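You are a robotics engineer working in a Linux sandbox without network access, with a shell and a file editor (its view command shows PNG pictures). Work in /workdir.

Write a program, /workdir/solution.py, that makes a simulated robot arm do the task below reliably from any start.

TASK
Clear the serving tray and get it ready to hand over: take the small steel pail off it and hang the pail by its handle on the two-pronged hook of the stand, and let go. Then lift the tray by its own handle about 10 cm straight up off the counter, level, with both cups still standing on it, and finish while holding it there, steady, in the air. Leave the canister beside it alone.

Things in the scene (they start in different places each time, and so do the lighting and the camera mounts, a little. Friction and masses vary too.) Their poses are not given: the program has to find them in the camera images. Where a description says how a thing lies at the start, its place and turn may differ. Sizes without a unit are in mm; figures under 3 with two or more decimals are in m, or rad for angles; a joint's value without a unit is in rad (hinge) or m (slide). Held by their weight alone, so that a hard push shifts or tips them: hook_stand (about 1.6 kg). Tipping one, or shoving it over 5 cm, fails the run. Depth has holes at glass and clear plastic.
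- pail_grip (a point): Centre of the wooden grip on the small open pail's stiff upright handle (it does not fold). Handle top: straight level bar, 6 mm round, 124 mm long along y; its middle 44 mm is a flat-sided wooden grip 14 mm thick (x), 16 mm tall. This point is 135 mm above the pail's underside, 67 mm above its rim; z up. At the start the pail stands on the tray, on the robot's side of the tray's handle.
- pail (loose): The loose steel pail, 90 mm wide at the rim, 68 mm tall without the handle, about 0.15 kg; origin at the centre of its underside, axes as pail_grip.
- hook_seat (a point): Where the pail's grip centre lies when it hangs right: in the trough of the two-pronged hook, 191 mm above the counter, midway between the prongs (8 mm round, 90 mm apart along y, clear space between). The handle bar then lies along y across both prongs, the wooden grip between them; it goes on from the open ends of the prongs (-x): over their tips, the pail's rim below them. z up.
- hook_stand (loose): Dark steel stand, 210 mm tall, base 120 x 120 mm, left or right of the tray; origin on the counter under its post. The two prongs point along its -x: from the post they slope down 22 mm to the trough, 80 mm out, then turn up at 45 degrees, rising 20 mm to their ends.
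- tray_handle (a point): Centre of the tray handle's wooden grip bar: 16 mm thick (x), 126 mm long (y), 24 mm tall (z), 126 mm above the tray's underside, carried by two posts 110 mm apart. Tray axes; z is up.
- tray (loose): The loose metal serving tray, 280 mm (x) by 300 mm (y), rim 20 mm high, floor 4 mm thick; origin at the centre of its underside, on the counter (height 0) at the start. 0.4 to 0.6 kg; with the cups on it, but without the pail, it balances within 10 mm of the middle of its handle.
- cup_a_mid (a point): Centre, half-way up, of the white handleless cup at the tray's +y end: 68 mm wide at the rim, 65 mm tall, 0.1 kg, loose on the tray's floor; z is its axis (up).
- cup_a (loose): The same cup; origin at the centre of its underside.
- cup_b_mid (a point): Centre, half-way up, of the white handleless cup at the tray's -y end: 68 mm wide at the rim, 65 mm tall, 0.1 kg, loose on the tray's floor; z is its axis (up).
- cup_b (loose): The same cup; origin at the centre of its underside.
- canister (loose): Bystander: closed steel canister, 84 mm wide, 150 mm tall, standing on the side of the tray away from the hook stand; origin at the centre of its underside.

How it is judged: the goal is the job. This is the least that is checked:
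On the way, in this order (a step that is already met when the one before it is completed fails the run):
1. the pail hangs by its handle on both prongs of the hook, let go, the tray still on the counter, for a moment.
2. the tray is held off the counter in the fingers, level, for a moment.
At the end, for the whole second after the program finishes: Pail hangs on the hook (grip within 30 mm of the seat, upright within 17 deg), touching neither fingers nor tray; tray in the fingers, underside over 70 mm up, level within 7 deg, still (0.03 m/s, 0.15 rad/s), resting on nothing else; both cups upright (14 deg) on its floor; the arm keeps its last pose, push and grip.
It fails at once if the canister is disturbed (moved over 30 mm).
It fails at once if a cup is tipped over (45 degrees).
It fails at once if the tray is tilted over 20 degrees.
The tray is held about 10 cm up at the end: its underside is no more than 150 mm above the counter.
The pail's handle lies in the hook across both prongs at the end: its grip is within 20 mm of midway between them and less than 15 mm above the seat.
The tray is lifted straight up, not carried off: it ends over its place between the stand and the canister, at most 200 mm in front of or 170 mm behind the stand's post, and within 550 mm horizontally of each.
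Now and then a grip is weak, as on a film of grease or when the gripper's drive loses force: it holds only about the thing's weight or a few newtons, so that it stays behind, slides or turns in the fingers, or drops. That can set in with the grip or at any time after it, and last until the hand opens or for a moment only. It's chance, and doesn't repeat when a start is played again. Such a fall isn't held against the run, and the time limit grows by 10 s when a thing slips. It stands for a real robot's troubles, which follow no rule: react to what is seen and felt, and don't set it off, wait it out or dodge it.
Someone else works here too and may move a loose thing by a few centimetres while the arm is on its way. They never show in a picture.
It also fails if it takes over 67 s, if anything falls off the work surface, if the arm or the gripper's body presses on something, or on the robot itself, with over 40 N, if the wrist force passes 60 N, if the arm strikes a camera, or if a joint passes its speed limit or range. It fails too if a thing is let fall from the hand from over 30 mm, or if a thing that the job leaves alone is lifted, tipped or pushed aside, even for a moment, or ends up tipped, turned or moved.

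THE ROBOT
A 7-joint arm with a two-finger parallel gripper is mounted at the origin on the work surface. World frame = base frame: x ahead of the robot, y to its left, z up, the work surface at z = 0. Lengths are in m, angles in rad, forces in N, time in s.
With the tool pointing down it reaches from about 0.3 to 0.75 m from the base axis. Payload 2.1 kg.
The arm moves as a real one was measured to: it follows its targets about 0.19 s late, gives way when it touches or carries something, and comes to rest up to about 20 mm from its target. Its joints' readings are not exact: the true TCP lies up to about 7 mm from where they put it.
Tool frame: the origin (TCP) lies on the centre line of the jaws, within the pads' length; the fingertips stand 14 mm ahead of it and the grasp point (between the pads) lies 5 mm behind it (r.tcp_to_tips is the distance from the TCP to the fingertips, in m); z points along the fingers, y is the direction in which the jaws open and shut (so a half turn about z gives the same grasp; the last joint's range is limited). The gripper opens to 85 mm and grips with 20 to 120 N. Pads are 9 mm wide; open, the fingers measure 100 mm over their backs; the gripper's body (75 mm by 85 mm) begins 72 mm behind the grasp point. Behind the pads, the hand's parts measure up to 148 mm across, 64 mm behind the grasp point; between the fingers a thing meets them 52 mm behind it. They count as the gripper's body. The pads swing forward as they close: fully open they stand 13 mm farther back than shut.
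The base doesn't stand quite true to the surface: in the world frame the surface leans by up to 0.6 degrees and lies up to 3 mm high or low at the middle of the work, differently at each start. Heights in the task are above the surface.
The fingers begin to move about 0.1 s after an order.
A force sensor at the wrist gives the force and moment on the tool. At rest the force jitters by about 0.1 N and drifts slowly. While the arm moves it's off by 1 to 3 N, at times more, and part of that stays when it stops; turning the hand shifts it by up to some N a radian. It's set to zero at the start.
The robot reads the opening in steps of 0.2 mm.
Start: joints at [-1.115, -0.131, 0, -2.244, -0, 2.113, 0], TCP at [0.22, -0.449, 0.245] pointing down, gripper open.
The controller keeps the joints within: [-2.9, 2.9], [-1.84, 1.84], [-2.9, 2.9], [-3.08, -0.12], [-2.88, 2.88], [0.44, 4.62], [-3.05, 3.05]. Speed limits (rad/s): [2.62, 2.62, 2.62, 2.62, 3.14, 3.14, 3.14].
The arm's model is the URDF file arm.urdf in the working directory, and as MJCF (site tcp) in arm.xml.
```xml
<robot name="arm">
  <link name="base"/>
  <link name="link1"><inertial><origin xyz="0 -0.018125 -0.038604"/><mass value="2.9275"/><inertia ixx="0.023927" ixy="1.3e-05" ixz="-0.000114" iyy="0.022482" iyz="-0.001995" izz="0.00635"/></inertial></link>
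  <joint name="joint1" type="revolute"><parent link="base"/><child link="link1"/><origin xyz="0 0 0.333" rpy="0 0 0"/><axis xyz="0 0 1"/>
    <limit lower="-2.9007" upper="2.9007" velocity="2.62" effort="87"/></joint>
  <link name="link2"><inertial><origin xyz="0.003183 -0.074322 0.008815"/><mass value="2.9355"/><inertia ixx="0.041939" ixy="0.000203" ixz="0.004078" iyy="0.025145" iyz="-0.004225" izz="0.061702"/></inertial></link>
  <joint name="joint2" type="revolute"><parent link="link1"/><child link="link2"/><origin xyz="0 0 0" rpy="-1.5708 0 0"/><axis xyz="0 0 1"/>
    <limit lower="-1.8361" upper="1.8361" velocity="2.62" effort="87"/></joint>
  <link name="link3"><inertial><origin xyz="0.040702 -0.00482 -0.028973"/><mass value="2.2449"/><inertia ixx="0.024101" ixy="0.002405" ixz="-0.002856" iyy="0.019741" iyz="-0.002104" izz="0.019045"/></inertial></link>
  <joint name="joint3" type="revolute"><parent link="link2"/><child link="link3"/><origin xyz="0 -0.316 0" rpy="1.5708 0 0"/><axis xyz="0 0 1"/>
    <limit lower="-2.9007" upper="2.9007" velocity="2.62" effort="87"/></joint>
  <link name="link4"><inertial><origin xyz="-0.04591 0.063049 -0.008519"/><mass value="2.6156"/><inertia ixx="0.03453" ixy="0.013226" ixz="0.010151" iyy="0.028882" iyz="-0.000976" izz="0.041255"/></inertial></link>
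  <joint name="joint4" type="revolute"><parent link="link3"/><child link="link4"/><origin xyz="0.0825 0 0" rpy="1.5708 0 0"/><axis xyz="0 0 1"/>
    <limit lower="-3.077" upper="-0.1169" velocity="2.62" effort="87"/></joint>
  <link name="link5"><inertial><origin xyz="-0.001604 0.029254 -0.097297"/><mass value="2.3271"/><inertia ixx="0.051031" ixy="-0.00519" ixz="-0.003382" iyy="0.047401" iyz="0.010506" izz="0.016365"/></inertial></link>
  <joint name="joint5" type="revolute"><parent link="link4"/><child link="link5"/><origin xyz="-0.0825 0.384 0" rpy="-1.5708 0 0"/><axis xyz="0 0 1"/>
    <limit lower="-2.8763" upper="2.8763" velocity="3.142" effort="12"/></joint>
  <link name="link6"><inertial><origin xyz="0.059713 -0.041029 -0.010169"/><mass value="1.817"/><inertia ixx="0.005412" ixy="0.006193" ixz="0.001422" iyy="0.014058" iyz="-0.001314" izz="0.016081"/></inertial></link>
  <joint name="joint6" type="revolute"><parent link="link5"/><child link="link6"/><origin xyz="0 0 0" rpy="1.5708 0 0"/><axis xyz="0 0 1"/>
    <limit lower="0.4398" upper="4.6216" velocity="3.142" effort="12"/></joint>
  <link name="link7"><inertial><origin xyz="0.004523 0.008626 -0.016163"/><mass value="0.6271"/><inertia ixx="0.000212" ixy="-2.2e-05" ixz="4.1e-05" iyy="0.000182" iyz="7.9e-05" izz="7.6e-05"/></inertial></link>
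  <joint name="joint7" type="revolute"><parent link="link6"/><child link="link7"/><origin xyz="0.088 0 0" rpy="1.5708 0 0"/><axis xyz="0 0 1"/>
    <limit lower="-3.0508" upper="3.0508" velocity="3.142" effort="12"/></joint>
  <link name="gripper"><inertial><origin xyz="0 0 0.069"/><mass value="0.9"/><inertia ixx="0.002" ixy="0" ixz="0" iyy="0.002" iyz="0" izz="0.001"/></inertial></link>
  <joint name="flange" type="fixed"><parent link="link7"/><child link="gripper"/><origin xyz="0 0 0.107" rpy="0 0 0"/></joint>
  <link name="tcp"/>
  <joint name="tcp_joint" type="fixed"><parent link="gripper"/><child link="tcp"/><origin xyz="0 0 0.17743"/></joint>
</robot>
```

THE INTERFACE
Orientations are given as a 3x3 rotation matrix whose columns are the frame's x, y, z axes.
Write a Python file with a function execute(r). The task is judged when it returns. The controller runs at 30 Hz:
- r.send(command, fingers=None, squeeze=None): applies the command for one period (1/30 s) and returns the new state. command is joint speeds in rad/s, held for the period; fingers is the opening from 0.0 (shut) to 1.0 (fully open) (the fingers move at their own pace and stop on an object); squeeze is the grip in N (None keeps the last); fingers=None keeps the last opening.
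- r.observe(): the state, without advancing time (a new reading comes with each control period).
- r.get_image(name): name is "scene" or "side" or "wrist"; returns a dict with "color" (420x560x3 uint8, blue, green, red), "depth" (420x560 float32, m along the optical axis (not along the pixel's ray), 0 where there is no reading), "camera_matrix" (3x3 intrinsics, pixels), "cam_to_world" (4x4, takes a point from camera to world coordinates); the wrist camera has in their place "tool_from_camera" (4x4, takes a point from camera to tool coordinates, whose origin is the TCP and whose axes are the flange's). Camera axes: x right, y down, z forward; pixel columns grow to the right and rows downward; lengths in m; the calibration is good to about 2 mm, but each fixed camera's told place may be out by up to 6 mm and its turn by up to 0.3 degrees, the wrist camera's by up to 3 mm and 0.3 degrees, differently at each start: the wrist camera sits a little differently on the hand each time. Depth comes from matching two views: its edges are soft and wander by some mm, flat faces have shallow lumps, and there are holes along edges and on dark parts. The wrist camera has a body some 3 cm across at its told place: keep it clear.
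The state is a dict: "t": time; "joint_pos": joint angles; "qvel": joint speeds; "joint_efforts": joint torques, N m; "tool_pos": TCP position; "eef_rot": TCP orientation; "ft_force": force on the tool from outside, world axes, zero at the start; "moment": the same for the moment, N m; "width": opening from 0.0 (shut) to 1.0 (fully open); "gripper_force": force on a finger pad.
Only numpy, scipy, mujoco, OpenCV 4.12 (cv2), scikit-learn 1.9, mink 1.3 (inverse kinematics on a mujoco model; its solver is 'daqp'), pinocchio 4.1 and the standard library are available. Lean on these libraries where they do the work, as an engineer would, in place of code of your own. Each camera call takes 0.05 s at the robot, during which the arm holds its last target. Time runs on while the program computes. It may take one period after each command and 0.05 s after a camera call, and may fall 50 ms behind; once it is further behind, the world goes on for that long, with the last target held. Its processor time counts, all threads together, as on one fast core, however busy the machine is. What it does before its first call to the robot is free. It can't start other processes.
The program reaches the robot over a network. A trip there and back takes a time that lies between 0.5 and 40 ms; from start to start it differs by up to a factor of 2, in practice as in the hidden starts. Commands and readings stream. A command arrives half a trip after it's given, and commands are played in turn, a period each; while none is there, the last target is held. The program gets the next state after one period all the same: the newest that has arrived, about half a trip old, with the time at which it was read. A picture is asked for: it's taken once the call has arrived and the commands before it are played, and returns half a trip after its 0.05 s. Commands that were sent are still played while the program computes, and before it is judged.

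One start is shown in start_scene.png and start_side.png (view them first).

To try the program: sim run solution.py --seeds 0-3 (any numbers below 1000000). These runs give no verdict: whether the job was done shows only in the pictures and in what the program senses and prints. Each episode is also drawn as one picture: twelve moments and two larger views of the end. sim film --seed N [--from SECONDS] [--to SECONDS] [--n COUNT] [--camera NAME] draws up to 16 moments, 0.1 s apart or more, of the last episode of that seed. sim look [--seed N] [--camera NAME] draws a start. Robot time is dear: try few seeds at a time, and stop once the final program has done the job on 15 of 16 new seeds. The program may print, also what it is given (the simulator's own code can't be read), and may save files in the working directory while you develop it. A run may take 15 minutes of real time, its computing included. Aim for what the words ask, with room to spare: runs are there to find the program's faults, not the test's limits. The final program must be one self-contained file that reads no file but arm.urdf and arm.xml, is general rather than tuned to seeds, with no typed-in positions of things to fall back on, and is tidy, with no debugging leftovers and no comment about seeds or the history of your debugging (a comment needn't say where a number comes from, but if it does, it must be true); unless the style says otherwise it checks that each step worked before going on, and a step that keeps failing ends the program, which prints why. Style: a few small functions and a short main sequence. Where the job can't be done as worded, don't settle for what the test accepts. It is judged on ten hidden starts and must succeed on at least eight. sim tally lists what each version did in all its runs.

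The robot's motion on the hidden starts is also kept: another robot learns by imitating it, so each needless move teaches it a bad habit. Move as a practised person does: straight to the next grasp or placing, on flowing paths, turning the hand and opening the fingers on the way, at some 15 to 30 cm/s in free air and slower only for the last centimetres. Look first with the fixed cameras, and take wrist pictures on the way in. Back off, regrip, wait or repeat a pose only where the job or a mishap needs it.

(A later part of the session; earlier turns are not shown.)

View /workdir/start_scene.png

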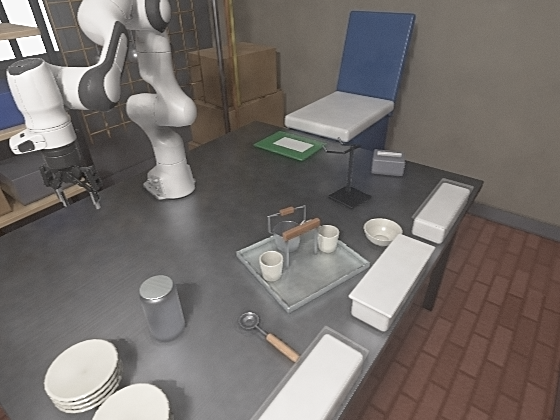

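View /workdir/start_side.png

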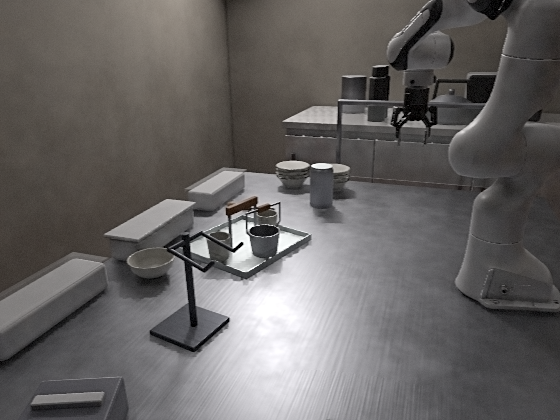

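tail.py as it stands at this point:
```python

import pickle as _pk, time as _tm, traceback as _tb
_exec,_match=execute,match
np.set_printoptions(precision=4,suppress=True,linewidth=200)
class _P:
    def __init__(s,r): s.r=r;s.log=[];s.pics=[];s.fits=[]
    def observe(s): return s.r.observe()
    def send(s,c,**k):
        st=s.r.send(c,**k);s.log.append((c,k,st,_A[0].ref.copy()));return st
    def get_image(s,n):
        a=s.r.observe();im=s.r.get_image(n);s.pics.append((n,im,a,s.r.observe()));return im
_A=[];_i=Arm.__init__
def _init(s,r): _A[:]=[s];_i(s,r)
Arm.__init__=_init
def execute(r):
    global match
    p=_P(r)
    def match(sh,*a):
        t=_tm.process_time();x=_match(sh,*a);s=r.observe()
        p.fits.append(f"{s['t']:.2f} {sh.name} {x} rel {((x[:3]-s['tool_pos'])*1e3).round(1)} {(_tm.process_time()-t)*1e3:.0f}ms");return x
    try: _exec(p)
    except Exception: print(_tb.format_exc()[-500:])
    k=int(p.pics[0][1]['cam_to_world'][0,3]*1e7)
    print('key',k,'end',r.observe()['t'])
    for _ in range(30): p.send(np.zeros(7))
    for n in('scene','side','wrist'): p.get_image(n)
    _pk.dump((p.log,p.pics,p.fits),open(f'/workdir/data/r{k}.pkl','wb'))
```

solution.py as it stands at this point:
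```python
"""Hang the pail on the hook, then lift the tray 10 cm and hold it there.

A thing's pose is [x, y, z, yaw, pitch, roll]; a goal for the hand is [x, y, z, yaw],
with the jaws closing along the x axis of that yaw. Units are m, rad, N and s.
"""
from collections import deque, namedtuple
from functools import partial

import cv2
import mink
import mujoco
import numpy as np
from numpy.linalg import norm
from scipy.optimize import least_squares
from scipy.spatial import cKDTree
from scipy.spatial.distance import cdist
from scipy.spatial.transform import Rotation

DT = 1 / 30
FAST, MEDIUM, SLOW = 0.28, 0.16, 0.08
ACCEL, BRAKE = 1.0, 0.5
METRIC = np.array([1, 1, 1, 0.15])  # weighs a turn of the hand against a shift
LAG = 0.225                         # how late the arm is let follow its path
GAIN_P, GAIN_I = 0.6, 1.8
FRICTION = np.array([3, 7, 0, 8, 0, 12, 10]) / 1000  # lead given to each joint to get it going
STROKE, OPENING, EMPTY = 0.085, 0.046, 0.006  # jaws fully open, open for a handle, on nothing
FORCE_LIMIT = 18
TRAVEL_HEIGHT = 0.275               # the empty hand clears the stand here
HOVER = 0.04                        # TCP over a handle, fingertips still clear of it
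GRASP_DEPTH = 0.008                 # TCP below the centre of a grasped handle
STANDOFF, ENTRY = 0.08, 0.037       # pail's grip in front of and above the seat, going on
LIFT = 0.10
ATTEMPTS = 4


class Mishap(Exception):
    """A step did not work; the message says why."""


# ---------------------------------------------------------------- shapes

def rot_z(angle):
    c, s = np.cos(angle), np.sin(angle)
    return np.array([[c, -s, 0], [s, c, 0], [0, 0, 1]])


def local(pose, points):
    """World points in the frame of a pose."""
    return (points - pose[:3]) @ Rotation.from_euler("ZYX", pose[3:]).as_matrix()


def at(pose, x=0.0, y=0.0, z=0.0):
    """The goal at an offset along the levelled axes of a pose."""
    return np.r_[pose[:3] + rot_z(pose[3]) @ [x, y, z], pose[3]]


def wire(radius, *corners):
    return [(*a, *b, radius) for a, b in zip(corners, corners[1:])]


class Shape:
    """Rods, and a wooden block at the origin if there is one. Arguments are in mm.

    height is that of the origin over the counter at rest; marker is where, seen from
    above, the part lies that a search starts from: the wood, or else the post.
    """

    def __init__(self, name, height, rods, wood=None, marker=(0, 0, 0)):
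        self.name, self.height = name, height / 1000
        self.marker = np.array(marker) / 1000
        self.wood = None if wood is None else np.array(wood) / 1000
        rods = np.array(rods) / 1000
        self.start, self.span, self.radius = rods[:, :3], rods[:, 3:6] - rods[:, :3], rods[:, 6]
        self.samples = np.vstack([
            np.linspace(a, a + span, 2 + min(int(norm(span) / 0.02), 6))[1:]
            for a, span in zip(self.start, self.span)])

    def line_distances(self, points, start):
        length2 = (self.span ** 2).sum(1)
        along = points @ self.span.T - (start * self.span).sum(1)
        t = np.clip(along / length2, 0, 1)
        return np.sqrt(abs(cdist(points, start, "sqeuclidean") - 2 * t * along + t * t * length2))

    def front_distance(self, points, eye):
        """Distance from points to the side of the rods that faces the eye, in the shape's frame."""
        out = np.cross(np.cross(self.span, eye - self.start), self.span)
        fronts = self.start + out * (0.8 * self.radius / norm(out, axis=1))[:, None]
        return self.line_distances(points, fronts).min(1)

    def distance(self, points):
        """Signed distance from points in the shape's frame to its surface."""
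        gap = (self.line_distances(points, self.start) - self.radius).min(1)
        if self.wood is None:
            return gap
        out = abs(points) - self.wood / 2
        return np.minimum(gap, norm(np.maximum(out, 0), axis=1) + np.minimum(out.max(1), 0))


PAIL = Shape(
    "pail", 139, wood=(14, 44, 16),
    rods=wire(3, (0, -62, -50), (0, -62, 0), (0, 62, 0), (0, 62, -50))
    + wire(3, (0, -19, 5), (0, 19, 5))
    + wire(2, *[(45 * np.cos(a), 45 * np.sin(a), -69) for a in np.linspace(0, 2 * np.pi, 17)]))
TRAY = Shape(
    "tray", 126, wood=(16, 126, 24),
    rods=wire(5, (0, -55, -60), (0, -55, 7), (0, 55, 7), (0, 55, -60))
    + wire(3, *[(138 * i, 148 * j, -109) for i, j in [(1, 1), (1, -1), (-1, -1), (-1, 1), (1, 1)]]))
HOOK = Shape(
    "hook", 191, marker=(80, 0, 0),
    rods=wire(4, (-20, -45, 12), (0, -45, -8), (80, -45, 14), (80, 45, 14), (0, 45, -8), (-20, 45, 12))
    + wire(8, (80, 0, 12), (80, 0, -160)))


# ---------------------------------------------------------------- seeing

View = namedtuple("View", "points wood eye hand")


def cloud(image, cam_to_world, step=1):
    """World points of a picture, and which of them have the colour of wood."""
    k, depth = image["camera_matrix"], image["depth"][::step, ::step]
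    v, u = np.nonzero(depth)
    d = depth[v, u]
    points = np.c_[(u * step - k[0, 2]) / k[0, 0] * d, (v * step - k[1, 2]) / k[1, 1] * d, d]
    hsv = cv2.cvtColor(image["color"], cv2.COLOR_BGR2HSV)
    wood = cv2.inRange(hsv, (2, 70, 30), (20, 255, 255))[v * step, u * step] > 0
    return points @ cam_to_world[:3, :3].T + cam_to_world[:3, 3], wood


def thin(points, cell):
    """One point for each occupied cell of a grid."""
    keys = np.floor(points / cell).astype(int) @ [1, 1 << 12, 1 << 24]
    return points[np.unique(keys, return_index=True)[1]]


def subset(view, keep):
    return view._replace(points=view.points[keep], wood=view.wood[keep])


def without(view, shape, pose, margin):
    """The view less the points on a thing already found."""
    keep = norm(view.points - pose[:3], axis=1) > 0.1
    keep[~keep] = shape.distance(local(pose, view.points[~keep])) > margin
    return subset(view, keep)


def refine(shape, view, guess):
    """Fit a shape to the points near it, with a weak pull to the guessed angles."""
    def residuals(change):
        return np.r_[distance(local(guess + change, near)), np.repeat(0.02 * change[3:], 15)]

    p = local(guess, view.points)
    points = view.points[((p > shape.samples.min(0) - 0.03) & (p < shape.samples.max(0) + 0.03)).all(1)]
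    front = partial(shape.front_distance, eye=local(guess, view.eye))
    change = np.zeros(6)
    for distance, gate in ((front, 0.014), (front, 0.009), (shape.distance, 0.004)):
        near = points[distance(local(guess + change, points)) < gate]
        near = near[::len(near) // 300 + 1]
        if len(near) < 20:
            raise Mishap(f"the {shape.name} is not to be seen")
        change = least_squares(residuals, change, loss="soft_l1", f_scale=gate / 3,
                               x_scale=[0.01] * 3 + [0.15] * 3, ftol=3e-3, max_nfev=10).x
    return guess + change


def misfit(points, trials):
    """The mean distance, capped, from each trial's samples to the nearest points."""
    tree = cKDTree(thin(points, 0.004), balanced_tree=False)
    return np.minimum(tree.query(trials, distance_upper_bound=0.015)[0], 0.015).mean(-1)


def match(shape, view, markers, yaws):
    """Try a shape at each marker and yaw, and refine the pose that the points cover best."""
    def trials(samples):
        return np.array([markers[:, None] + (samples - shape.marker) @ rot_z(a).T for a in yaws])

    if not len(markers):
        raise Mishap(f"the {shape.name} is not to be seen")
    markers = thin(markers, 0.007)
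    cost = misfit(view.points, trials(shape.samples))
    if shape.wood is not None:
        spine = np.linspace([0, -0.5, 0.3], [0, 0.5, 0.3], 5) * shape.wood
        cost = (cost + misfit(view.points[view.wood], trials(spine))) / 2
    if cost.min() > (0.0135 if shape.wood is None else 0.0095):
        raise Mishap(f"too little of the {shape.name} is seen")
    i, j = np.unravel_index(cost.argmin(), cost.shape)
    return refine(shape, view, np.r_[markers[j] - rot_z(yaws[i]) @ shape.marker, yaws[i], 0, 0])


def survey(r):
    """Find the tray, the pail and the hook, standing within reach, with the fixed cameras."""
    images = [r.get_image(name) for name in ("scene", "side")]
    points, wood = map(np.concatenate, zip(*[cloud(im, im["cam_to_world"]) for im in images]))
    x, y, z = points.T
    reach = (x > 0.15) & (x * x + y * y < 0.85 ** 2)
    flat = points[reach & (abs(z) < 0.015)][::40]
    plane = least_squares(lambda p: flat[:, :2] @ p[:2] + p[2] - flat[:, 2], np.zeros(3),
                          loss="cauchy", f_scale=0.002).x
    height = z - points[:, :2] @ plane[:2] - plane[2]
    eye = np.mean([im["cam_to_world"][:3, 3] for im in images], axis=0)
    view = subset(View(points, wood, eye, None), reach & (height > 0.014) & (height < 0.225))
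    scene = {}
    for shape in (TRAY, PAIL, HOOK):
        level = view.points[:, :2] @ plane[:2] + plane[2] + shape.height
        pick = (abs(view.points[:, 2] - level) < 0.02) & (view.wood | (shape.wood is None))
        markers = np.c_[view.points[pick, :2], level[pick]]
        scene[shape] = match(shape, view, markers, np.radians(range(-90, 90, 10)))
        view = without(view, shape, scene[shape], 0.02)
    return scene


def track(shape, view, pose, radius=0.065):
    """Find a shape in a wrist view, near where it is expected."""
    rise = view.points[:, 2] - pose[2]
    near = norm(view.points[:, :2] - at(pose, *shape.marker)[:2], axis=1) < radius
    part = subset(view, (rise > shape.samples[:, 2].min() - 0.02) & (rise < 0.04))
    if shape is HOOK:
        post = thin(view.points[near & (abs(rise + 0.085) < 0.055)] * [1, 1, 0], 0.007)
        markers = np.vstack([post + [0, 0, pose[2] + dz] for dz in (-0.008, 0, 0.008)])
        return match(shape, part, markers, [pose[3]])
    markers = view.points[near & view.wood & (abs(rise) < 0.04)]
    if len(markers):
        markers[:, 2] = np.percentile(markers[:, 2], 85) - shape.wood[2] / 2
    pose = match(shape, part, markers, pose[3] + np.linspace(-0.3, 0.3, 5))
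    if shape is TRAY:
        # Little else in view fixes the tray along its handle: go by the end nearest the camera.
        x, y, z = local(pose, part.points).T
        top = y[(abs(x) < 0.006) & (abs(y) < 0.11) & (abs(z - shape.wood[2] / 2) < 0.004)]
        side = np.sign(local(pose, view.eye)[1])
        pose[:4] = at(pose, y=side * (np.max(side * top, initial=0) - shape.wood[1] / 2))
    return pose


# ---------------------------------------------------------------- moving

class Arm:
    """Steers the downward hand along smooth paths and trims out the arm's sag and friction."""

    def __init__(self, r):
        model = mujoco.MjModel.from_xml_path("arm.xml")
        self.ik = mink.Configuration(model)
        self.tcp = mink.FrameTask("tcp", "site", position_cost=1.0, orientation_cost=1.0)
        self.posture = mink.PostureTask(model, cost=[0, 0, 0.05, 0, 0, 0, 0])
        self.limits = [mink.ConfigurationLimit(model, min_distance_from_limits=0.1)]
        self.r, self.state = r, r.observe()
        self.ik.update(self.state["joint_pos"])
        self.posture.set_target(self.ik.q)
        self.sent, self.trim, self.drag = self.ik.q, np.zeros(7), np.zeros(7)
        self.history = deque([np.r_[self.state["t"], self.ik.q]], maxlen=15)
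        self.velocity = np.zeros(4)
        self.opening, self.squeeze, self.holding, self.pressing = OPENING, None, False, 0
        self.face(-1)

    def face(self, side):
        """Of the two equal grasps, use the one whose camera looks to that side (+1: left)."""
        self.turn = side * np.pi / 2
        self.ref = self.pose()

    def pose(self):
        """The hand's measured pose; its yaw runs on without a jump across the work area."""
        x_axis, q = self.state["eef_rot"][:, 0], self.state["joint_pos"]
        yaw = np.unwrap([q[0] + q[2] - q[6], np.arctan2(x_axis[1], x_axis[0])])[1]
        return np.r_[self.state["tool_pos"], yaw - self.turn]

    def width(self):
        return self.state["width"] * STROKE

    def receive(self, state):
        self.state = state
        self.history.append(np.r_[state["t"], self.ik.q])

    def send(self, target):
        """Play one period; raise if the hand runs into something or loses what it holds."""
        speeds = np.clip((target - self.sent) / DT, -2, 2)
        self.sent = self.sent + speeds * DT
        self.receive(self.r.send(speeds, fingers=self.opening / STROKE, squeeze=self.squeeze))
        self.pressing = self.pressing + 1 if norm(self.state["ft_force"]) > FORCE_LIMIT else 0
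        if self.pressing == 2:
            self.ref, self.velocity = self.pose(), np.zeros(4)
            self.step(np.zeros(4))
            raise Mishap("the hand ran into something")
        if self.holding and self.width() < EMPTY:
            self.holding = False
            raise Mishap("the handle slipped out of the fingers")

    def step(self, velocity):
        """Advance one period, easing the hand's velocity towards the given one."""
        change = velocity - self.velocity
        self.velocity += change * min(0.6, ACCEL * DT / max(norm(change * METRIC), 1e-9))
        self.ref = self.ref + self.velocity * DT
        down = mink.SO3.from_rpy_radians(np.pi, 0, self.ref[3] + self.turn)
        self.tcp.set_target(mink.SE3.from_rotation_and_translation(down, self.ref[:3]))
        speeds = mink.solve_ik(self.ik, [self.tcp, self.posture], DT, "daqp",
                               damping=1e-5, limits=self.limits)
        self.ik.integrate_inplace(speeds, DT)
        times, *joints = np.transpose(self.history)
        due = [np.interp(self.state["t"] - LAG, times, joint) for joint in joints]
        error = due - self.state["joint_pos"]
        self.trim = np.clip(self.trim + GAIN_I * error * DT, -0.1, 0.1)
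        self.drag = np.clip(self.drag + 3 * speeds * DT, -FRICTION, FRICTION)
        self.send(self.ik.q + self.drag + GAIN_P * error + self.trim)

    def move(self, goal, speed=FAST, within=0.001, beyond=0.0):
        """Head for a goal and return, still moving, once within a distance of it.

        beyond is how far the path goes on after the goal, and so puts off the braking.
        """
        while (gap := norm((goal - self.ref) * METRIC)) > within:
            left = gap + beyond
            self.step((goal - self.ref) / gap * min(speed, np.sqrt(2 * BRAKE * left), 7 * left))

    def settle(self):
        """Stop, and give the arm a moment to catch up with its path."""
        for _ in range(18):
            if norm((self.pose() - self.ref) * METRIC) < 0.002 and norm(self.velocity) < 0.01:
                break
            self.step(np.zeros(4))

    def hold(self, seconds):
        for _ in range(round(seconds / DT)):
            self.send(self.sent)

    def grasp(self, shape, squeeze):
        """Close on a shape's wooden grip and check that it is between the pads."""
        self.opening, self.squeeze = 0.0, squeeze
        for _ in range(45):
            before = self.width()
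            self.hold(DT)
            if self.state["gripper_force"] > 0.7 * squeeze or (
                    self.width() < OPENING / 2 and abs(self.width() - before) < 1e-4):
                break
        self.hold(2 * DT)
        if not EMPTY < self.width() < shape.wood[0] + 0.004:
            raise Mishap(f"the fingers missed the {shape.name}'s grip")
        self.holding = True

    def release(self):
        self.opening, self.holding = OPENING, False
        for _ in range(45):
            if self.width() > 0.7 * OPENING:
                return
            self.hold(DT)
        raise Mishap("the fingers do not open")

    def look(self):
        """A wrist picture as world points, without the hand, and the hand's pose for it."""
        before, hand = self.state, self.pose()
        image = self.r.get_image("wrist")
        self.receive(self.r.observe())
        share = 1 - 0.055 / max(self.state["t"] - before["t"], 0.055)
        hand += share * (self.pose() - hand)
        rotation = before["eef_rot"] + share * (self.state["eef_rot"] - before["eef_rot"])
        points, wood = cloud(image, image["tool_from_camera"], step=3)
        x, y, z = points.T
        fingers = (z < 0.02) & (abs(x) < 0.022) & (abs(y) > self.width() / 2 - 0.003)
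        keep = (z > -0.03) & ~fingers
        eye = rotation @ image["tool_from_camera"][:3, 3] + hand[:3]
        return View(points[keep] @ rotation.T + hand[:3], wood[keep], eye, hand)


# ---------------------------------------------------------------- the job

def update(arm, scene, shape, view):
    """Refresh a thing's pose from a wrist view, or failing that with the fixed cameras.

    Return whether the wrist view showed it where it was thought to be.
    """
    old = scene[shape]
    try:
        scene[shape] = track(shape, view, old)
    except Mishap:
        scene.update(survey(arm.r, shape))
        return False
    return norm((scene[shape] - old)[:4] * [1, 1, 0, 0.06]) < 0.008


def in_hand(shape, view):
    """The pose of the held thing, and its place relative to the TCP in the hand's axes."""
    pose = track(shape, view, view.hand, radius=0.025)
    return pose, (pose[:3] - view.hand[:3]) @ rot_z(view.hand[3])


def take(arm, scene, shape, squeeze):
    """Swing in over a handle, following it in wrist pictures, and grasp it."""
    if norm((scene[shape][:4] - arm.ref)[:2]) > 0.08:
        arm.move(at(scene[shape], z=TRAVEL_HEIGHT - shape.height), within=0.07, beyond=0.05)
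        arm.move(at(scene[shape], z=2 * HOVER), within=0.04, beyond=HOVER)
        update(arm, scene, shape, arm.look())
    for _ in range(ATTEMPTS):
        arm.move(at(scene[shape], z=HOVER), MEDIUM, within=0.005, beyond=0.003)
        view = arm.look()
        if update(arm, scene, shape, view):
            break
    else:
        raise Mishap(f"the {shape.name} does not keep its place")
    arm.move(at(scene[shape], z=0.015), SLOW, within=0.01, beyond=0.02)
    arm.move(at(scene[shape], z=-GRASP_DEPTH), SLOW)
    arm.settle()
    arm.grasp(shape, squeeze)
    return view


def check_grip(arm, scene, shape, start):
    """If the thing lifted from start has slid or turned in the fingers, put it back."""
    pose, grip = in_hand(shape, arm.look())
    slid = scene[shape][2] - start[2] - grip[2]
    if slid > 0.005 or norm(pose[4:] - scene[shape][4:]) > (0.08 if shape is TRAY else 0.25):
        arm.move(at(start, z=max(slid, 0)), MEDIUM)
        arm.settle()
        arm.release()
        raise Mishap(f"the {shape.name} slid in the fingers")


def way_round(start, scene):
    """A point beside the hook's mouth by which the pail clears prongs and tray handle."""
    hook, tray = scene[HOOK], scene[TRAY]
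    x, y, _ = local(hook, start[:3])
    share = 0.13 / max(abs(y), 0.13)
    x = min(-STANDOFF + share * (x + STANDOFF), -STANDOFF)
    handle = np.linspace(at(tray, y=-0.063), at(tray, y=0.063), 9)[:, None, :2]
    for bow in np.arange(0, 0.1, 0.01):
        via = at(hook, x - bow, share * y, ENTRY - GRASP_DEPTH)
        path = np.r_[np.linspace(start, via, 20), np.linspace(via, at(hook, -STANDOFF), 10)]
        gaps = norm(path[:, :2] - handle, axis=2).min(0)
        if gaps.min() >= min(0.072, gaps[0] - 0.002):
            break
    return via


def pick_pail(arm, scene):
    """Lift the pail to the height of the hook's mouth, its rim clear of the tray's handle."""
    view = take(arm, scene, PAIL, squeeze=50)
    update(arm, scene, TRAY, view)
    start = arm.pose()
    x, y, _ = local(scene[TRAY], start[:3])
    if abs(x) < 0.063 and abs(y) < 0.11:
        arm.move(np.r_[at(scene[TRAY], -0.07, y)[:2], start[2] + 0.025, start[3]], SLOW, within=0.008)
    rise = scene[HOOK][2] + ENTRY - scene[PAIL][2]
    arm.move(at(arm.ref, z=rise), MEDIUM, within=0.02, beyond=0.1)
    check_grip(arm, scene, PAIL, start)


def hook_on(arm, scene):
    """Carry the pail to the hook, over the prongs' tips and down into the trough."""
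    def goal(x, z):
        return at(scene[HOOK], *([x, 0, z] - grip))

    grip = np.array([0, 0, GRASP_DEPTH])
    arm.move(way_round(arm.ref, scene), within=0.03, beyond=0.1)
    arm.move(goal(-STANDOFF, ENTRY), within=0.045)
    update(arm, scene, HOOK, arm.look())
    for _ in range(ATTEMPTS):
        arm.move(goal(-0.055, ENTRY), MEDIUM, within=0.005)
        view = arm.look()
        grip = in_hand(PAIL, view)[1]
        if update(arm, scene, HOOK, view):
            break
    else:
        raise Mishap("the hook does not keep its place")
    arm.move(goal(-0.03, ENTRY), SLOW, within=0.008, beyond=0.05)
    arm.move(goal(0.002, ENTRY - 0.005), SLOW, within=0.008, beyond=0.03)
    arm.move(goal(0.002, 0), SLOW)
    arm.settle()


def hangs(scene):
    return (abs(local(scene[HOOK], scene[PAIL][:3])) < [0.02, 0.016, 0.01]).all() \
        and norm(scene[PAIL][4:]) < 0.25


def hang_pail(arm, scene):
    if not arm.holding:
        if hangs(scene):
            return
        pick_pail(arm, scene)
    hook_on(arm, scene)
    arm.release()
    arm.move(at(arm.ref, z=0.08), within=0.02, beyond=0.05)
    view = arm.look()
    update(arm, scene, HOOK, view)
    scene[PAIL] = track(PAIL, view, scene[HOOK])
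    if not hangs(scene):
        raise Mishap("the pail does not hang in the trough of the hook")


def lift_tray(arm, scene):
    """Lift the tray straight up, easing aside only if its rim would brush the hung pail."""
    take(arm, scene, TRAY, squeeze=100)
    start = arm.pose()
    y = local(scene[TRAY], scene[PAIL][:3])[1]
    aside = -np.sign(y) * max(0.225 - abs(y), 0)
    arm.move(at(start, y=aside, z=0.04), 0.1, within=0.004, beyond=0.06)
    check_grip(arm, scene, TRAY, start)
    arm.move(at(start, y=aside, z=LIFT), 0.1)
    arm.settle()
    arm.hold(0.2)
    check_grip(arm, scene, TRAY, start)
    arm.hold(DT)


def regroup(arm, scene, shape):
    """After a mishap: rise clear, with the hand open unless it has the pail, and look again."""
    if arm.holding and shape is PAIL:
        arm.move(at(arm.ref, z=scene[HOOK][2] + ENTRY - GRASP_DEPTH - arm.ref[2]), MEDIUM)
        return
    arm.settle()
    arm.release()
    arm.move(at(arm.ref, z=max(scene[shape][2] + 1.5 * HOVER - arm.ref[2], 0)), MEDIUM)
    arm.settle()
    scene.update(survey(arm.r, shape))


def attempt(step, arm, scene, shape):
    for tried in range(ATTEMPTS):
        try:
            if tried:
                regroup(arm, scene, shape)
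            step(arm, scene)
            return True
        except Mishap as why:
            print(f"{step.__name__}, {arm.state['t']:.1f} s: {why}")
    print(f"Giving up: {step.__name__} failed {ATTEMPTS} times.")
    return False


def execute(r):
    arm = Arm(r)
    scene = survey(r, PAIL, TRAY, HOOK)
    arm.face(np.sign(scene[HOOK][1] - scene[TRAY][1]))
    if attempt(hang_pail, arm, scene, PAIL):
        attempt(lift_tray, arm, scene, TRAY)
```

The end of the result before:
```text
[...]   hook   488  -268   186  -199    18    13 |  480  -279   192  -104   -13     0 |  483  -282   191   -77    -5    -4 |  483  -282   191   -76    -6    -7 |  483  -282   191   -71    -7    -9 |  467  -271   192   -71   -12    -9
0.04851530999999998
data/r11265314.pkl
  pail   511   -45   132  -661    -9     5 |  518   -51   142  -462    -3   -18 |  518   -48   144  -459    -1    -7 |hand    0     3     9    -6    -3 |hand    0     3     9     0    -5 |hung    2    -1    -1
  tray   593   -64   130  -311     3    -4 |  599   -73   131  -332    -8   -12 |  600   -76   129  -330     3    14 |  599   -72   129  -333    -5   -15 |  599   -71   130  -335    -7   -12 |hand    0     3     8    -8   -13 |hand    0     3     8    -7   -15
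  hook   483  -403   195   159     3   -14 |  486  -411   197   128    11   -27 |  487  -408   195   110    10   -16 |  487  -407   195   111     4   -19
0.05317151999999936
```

```bash
cd /workdir; python3 - <<'E'
s=open('solution.py').read()
def rep(a,b):
    global s
    assert a in s,a
    s=s.replace(a,b)
rep("def survey(r):","def survey(r, *others):")
rep("Find the tray, the pail and the hook, standing within reach,","Find the tray and then the other shapes, standing within reach,")
rep("for shape in (TRAY, PAIL, HOOK):","for shape in dict.fromkeys((TRAY, *others)):")
rep("from functools","from contextlib import suppress\nfrom functools")
rep("FORCE_LIMIT = 18","BUMP_OPEN, BUMP_SHUT = 12, 20       # wrist force that means a collision, by state of the jaws")
rep('''        self.pressing = self.pressing + 1 if norm(self.state["ft_force"]) > FORCE_LIMIT else 0''','''        bump = norm(self.state["ft_force"]) > (BUMP_OPEN if self.opening else BUMP_SHUT)
        self.pressing = self.pressing + 1 if bump else 0''')
rep("HOVER = 0.04  ","HOVER = 0.035 ")
rep("self.holding = True","self.holding, self.picked_at = True, self.pose()")
rep("        self.face(-1)\n","        self.face(-1)\n        self.picked_at = None\n")
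rep("def settle(self):","def settle(self, within=0.003):");rep("METRIC) < 0.002 and","METRIC) < within and");rep("range(18)","range(12)")
s=s[:s.index("def update(")]+'''def update(arm, scene, shape, view):
    """Refresh a thing's pose from a wrist view, or failing that with the fixed cameras.

    Return whether the wrist view showed it where it was thought to be.
    """
    old = scene[shape]
    try:
        scene[shape] = track(shape, view, old)
    except Mishap:
        arm.settle()
        scene[shape] = survey(arm.r, shape)[shape]
        return False
    return norm((scene[shape] - old)[:4] * [1, 1, 0, 0.05]) < 0.008


def in_hand(shape, view):
    """The pose of the held thing, and its place relative to the TCP in the hand's axes."""
    pose = track(shape, view, view.hand, radius=0.025)
    return pose, (pose[:3] - view.hand[:3]) @ rot_z(view.hand[3])


def take(arm, scene, shape, squeeze):
    """Swing in over a handle, following it in wrist pictures, grasp it, return the last view."""
    if norm(scene[shape][:2] - arm.ref[:2]) > 0.08:
        arm.move(at(scene[shape], z=TRAVEL_HEIGHT - scene[shape][2]), within=0.07, beyond=0.05)
        arm.move(at(scene[shape], z=0.085), within=0.035, beyond=0.02)
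        update(arm, scene, shape, arm.look())
    for _ in range(ATTEMPTS):
        arm.move(at(scene[shape], z=HOVER), MEDIUM, within=0.004, beyond=0.007)
        if not update(arm, scene, shape, arm.look()):
            continue
        arm.move(at(scene[shape], z=0.01), SLOW, within=0.008, beyond=0.02)
        arm.move(at(scene[shape], z=-GRASP_DEPTH), SLOW)
        arm.settle()
        view = arm.look()
        if update(arm, scene, shape, view):
            arm.grasp(shape, squeeze)
            return view
        arm.move(at(arm.ref, z=GRASP_DEPTH + HOVER), MEDIUM, within=0.004)
    raise Mishap(f"the {shape.name} does not keep its place")


def check_grip(arm, scene, shape, slide, turn):
    """Check that a lifted thing is squeezed, and has slid and turned no more than allowed."""
    pose, grip = in_hand(shape, arm.look())
    slid = scene[shape][2] - arm.picked_at[2] - grip[2]
    weak = arm.state["gripper_force"] < 0.2 * arm.squeeze
    if weak or slid > slide or norm(pose[4:] - scene[shape][4:]) > turn:
        arm.picked_at[2] += slid
        raise Mishap(f"the {shape.name} is slipping in the fingers")


def pick_pail(arm, scene):
    """Lift the pail to the height of the hook's mouth, its rim clear of the tray's handle."""
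    view = take(arm, scene, PAIL, squeeze=50)
    with suppress(Mishap):
        scene[TRAY] = track(TRAY, without(view, PAIL, scene[PAIL], 0.005), scene[TRAY])
    x, y, _ = local(scene[TRAY], arm.ref[:3])
    if abs(x) < 0.063 and abs(y) < 0.11:
        arm.move(np.r_[at(scene[TRAY], -0.07, y)[:2], at(arm.ref, z=0.025)[2:]], SLOW, within=0.006)
    arm.move(at(arm.ref, z=entry_height(scene) - arm.ref[2]), MEDIUM, within=0.015, beyond=0.1)
    check_grip(arm, scene, PAIL, slide=0.007, turn=0.25)


def entry_height(scene):
    return scene[HOOK][2] + ENTRY - GRASP_DEPTH


def way_round(start, scene):
    """A point beside the hook's mouth by which the pail clears prongs and tray handle."""
    hook, tray = scene[HOOK], scene[TRAY]
    x, y, _ = local(hook, start[:3])
    share = 0.13 / max(abs(y), 0.13)
    x = min(-STANDOFF + share * (x + STANDOFF), -STANDOFF)
    handle = np.linspace(at(tray, y=-0.063), at(tray, y=0.063), 9)
    for bow in np.arange(0, 0.1, 0.01):
        via = at(hook, x - bow, share * y, ENTRY - GRASP_DEPTH)
        path = np.r_[np.linspace(start, via, 20), np.linspace(via, at(hook, -STANDOFF), 10)]
        gaps = cdist(path[:, :2], handle[:, :2]).min(1)
        if gaps.min() >= min(0.072, gaps[0] - 0.002):
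            break
    return via


def hook_on(arm, scene):
    """Carry the pail to the hook, over the prongs' tips and down into the trough."""
    grip = np.array([0, 0, GRASP_DEPTH])

    def goal(x, z):
        return at(scene[HOOK], *([x, 0, z] - grip))

    def hook_in_place():
        view = arm.look()
        scene[PAIL], grip[:] = in_hand(PAIL, view)
        return update(arm, scene, HOOK, without(view, PAIL, scene[PAIL], 0.004))

    arm.move(way_round(arm.ref, scene), within=0.03, beyond=0.1)
    arm.move(goal(-STANDOFF, ENTRY), within=0.035, beyond=0.01)
    hook_in_place()
    for _ in range(ATTEMPTS):
        arm.move(goal(-0.055, ENTRY), MEDIUM, within=0.005, beyond=0.005)
        if not hook_in_place():
            continue
        arm.move(goal(-0.03, ENTRY), SLOW, within=0.008, beyond=0.05)
        arm.move(goal(0.002, ENTRY - 0.005), SLOW, within=0.008, beyond=0.03)
        arm.move(goal(0.002, 0), SLOW)
        arm.settle(within=0.005)
        if hook_in_place():
            return
        arm.move(at(arm.ref, z=ENTRY), MEDIUM, within=0.005)
    raise Mishap("the hook does not keep its place")


def hangs(scene):
    offset = local(scene[HOOK], scene[PAIL][:3])
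    return (abs(offset) < [0.02, 0.016, 0.01]).all() and norm(scene[PAIL][4:]) < 0.25


def hang_pail(arm, scene):
    if not arm.holding:
        if hangs(scene):
            return
        pick_pail(arm, scene)
    hook_on(arm, scene)
    arm.release()
    arm.move(at(arm.ref, z=0.075), MEDIUM, within=0.02, beyond=0.05)
    view = arm.look()
    scene[PAIL] = track(PAIL, view, scene[HOOK])
    update(arm, scene, HOOK, without(view, PAIL, scene[PAIL], 0.004))
    if not hangs(scene):
        raise Mishap("the pail does not hang in the trough of the hook")


def lift_tray(arm, scene):
    """Lift the tray straight up, easing aside only if its rim would brush the hung pail."""
    take(arm, scene, TRAY, squeeze=100)
    start = arm.ref
    x, y, _ = local(scene[TRAY], scene[PAIL][:3])
    aside = -np.sign(y) * max(0.23 - abs(y), 0) if abs(x) < 0.2 else 0
    arm.move(at(start, y=aside, z=0.6 * LIFT), LIFTING, within=0.005, beyond=0.4 * LIFT)
    check_grip(arm, scene, TRAY, slide=0.005, turn=0.08)
    arm.move(at(start, y=aside, z=LIFT), LIFTING)
    arm.settle()
    arm.hold(0.2)
    check_grip(arm, scene, TRAY, slide=0.005, turn=0.08)
    arm.hold(DT)


def find_pail(arm, scene):
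    """Look for a lost pail under the hand, on the hook included, then with the fixed cameras."""
    view = without(arm.look(), TRAY, scene[TRAY], 0.02)
    wood = view.points[view.wood & (view.points[:, 2] > 0.11)]
    if len(wood) > 20:
        centre = np.median(wood, axis=0)
        along = np.linalg.svd((wood - centre)[:, :2], full_matrices=False)[2][0]
        scene[PAIL] = np.r_[centre, np.arctan(-along[0] / along[1]), 0, 0]
        update(arm, scene, PAIL, view)
    else:
        scene[PAIL] = survey(arm.r, PAIL)[PAIL]


def regroup(arm, scene, shape):
    """After a mishap: put back what was just picked up, rise clear and look again."""
    if arm.holding and shape is PAIL and norm(arm.ref[:2] - arm.picked_at[:2]) > 0.05:
        arm.move(at(arm.ref, z=entry_height(scene) - arm.ref[2]), MEDIUM, within=0.004)
        return
    if arm.holding:
        with suppress(Mishap):
            arm.move(arm.picked_at, MEDIUM)
            arm.settle()
    arm.release()
    clear = scene[shape][2] + 0.06
    arm.move(at(arm.ref, z=max(clear - arm.ref[2], 0)), MEDIUM, within=0.01)
    arm.settle(within=0.01)
    if shape is PAIL:
        find_pail(arm, scene)
    else:
        update(arm, scene, TRAY, arm.look())


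def attempt(step, arm, scene, shape):
    for tried in range(ATTEMPTS):
        try:
            if tried:
                regroup(arm, scene, shape)
            return step(arm, scene)
        except Mishap as why:
            print(f"{step.__name__}, {arm.state['t']:.1f} s: {why}")
    raise Mishap(f"{step.__name__} failed {ATTEMPTS} times")


def execute(r):
    arm = Arm(r)
    try:
        scene = survey(r, PAIL, HOOK)
        arm.face(np.sign(scene[HOOK][1] - scene[TRAY][1]))
        attempt(hang_pail, arm, scene, PAIL)
        attempt(lift_tray, arm, scene, TRAY)
    except Mishap as why:
        print(f"Stopping: {why}.")
'''
rep('''    def hold(self, seconds):
''','''    def hold(self, seconds):
        self.velocity = np.zeros(4)
''')
rep("FAST, MEDIUM, SLOW = 0.28, 0.16, 0.08","FAST, MEDIUM, LIFTING, SLOW = 0.28, 0.16, 0.11, 0.08")
open('solution.py','w').write(s)
E
cat > summ.py <<'E'
import pickle,sys,re,numpy as np,cv2,solution as S
np.set_printoptions(precision=1,suppress=True,linewidth=200)
txt=open('out.txt').read();I=[]
for seed,k in zip(re.findall(r'seed (\d+): ',txt),re.findall(r'key (\d+)',txt)):
    log,pics,fits=pickle.load(open(f'data/r{k}.pkl','rb'))
    P=lambda n:[np.array(l.split('[')[1].split(']')[0].split(),float) for l in fits if n in l]
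    T=P('tray');g=np.array([[l[2]['t'],l[2]['gripper_force'],l[1].get('fingers',0)] for l in log])
    dips=[round(g[i,0],1) for i in range(1,len(g)) if g[i,2]==0 and g[i-1,1]>40 and g[i,1]<.6*g[i-1,1]]
    print(seed,k,'hang',S.local(P('hook')[-1],P('pail')[-1][:3])*1e3,'lift',(T[-1]-T[max(-3,-len(T))])[:3]*1e3,'tilt',np.degrees(T[-1][4:]),'grip',fits[-1].split('rel')[1],'pics',len(pics)-5,'fz %.1f'%log[-1][2]['ft_force'][2],'dips',np.array(dips))
    I.append(cv2.putText(np.hstack([pics[-3][1]['color'][90:350,110:420],pics[-2][1]['color'][110:370,100:380]]),seed,(5,25),0,.8,(0,255,255),2))
while len(I)%3:I.append(I[0]*0)
cv2.imwrite('pics/ends.png',np.vstack([np.hstack(I[i:i+3]) for i in range(0,len(I),3)]))
E
cat solution.py tail.py > dev.py; sim run dev.py --seeds 2-10 | grep -v drawn | tee out.txt; python3 summ.py
```

View /workdir/pics/ends.png

```text
seed 2: ran (18.46 s, 0.24 s of it while the program computed)
  peaks (forces smoothed over 0.04 s; joint_speed as a share of its limit): {'wrist_N': 8.94, 'joint_speed': 0.34}; upsets: ['hook_stand was moved 19 mm at 7.6 s']
  printed:
    key 11237392 end 15.85
seed 3: ran (17.77 s, 0.25 s of it while the program computed)
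  peaks (forces smoothed over 0.04 s; joint_speed as a share of its limit): {'wrist_N': 9.04, 'joint_speed': 0.27}; upsets: ['hook_stand was moved 25 mm at 6.8 s']
  printed:
    key 11165406 end 15.225
seed 4: ran (16.63 s, 0.22 s of it while the program computed)
  peaks (forces smoothed over 0.04 s; joint_speed as a share of its limit): {'wrist_N': 8.35, 'joint_speed': 0.39}
  printed:
    key 11265314 end 14.1
seed 5: ran (17.64 s, 0.35 s of it while the program computed)
  peaks (forces smoothed over 0.04 s; joint_speed as a share of its limit): {'wrist_N': 7.86, 'joint_speed': 0.32}
  printed:
    key 11122836 end 15.05
seed 6: ran (18.19 s, 0.32 s of it while the program computed)
  peaks (forces smoothed over 0.04 s; joint_speed as a share of its limit): {'wrist_N': 9.11, 'joint_speed': 0.29}
  printed:
    key 11131023 end 15.675
seed 7: ran (16.06 s, 0.19 s of it while the program computed)
  peaks (forces smoothed over 0.04 s; joint_speed as a share of its limit): {'wrist_N': 7.29, 'joint_speed': 0.24}
  printed:
    key 10964989 end 13.4833
seed 8: ran (17.19 s, 0.43 s of it while the program computed)
  peaks (forces smoothed over 0.04 s; joint_speed as a share of its limit): {'wrist_N': 7.63, 'joint_speed': 0.33}
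  printed:
    key 11417479 end 14.6833
seed 9: ran (20.05 s, 0.28 s of it while the program computed)
  peaks (forces smoothed over 0.04 s; joint_speed as a share of its limit): {'wrist_N': 9.96, 'joint_speed': 0.29}; upsets: ['hook_stand was moved 22 mm at 8.4 s']
  printed:
    key 11185270 end 17.5167
seed 10: ran (17.08 s, 0.27 s of it while the program computed)
  peaks (forces smoothed over 0.04 s; joint_speed as a share of its limit): {'wrist_N': 8.43, 'joint_speed': 0.3}
  printed:
    key 11142678 end 14.5417
9 run
2 11237392 hang [ 2.4 -3.5 -0.7] lift [ -0.4 -16.  103.4] tilt [-0.6  0.1] grip  [1.2 2.7 9. ] 42ms pics 15 fz -7.4 dips []
3 11165406 hang [ 2.7 -1.3 -0.8] lift [ -0.2  -8.8 103.4] tilt [-0.7 -0.7] grip  [ 0.3 -8.7  9.6] 41ms pics 13 fz -8.0 dips []
4 11265314 hang [ 2.2 -1.3 -0.8] lift [  1.5   0.8 104.2] tilt [-0.4 -0.6] grip  [2.  4.3 8.5] 39ms pics 13 fz -6.9 dips [5.9]
5 11122836 hang [ 2.5 -0.9 -0.7] lift [  0.6   7.6 104.4] tilt [-0.4 -0.2] grip  [-0.6 -1.   8.7] 42ms pics 13 fz -6.8 dips []
6 11131023 hang [ 2.5 -2.  -0.7] lift [ -0.9  -0.7 101.8] tilt [-0.4 -0.5] grip  [-0.7  0.8  7.8] 50ms pics 13 fz -7.5 dips []
7 10964989 hang [ 2.3 -2.9 -0.8] lift [  0.6  -7.7 102.2] tilt [-0.7  0.1] grip  [ 0.5 -0.3  8.3] 51ms pics 13 fz -6.5 dips []
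8 11417479 hang [ 2.3 -0.2 -0.6] lift [ -0.6  -2.7 102.6] tilt [-0.5 -0.6] grip  [-0.7  2.8  8.1] 47ms pics 13 fz -6.6 dips []
9 11185270 hang [ 2.6 -2.5 -0.6] lift [  6.2 -19.6  99.6] tilt [-0.2 -0.2] grip  [0.9 2.8 5.6] 39ms pics 15 fz -7.5 dips []
10 11142678 hang [ 2.1 -2.2 -0.5] lift [  2.5  -0.3 104.6] tilt [-0.6 -0.3] grip  [2.  0.5 8.2] 44ms pics 13 fz -7.3 dips []
```

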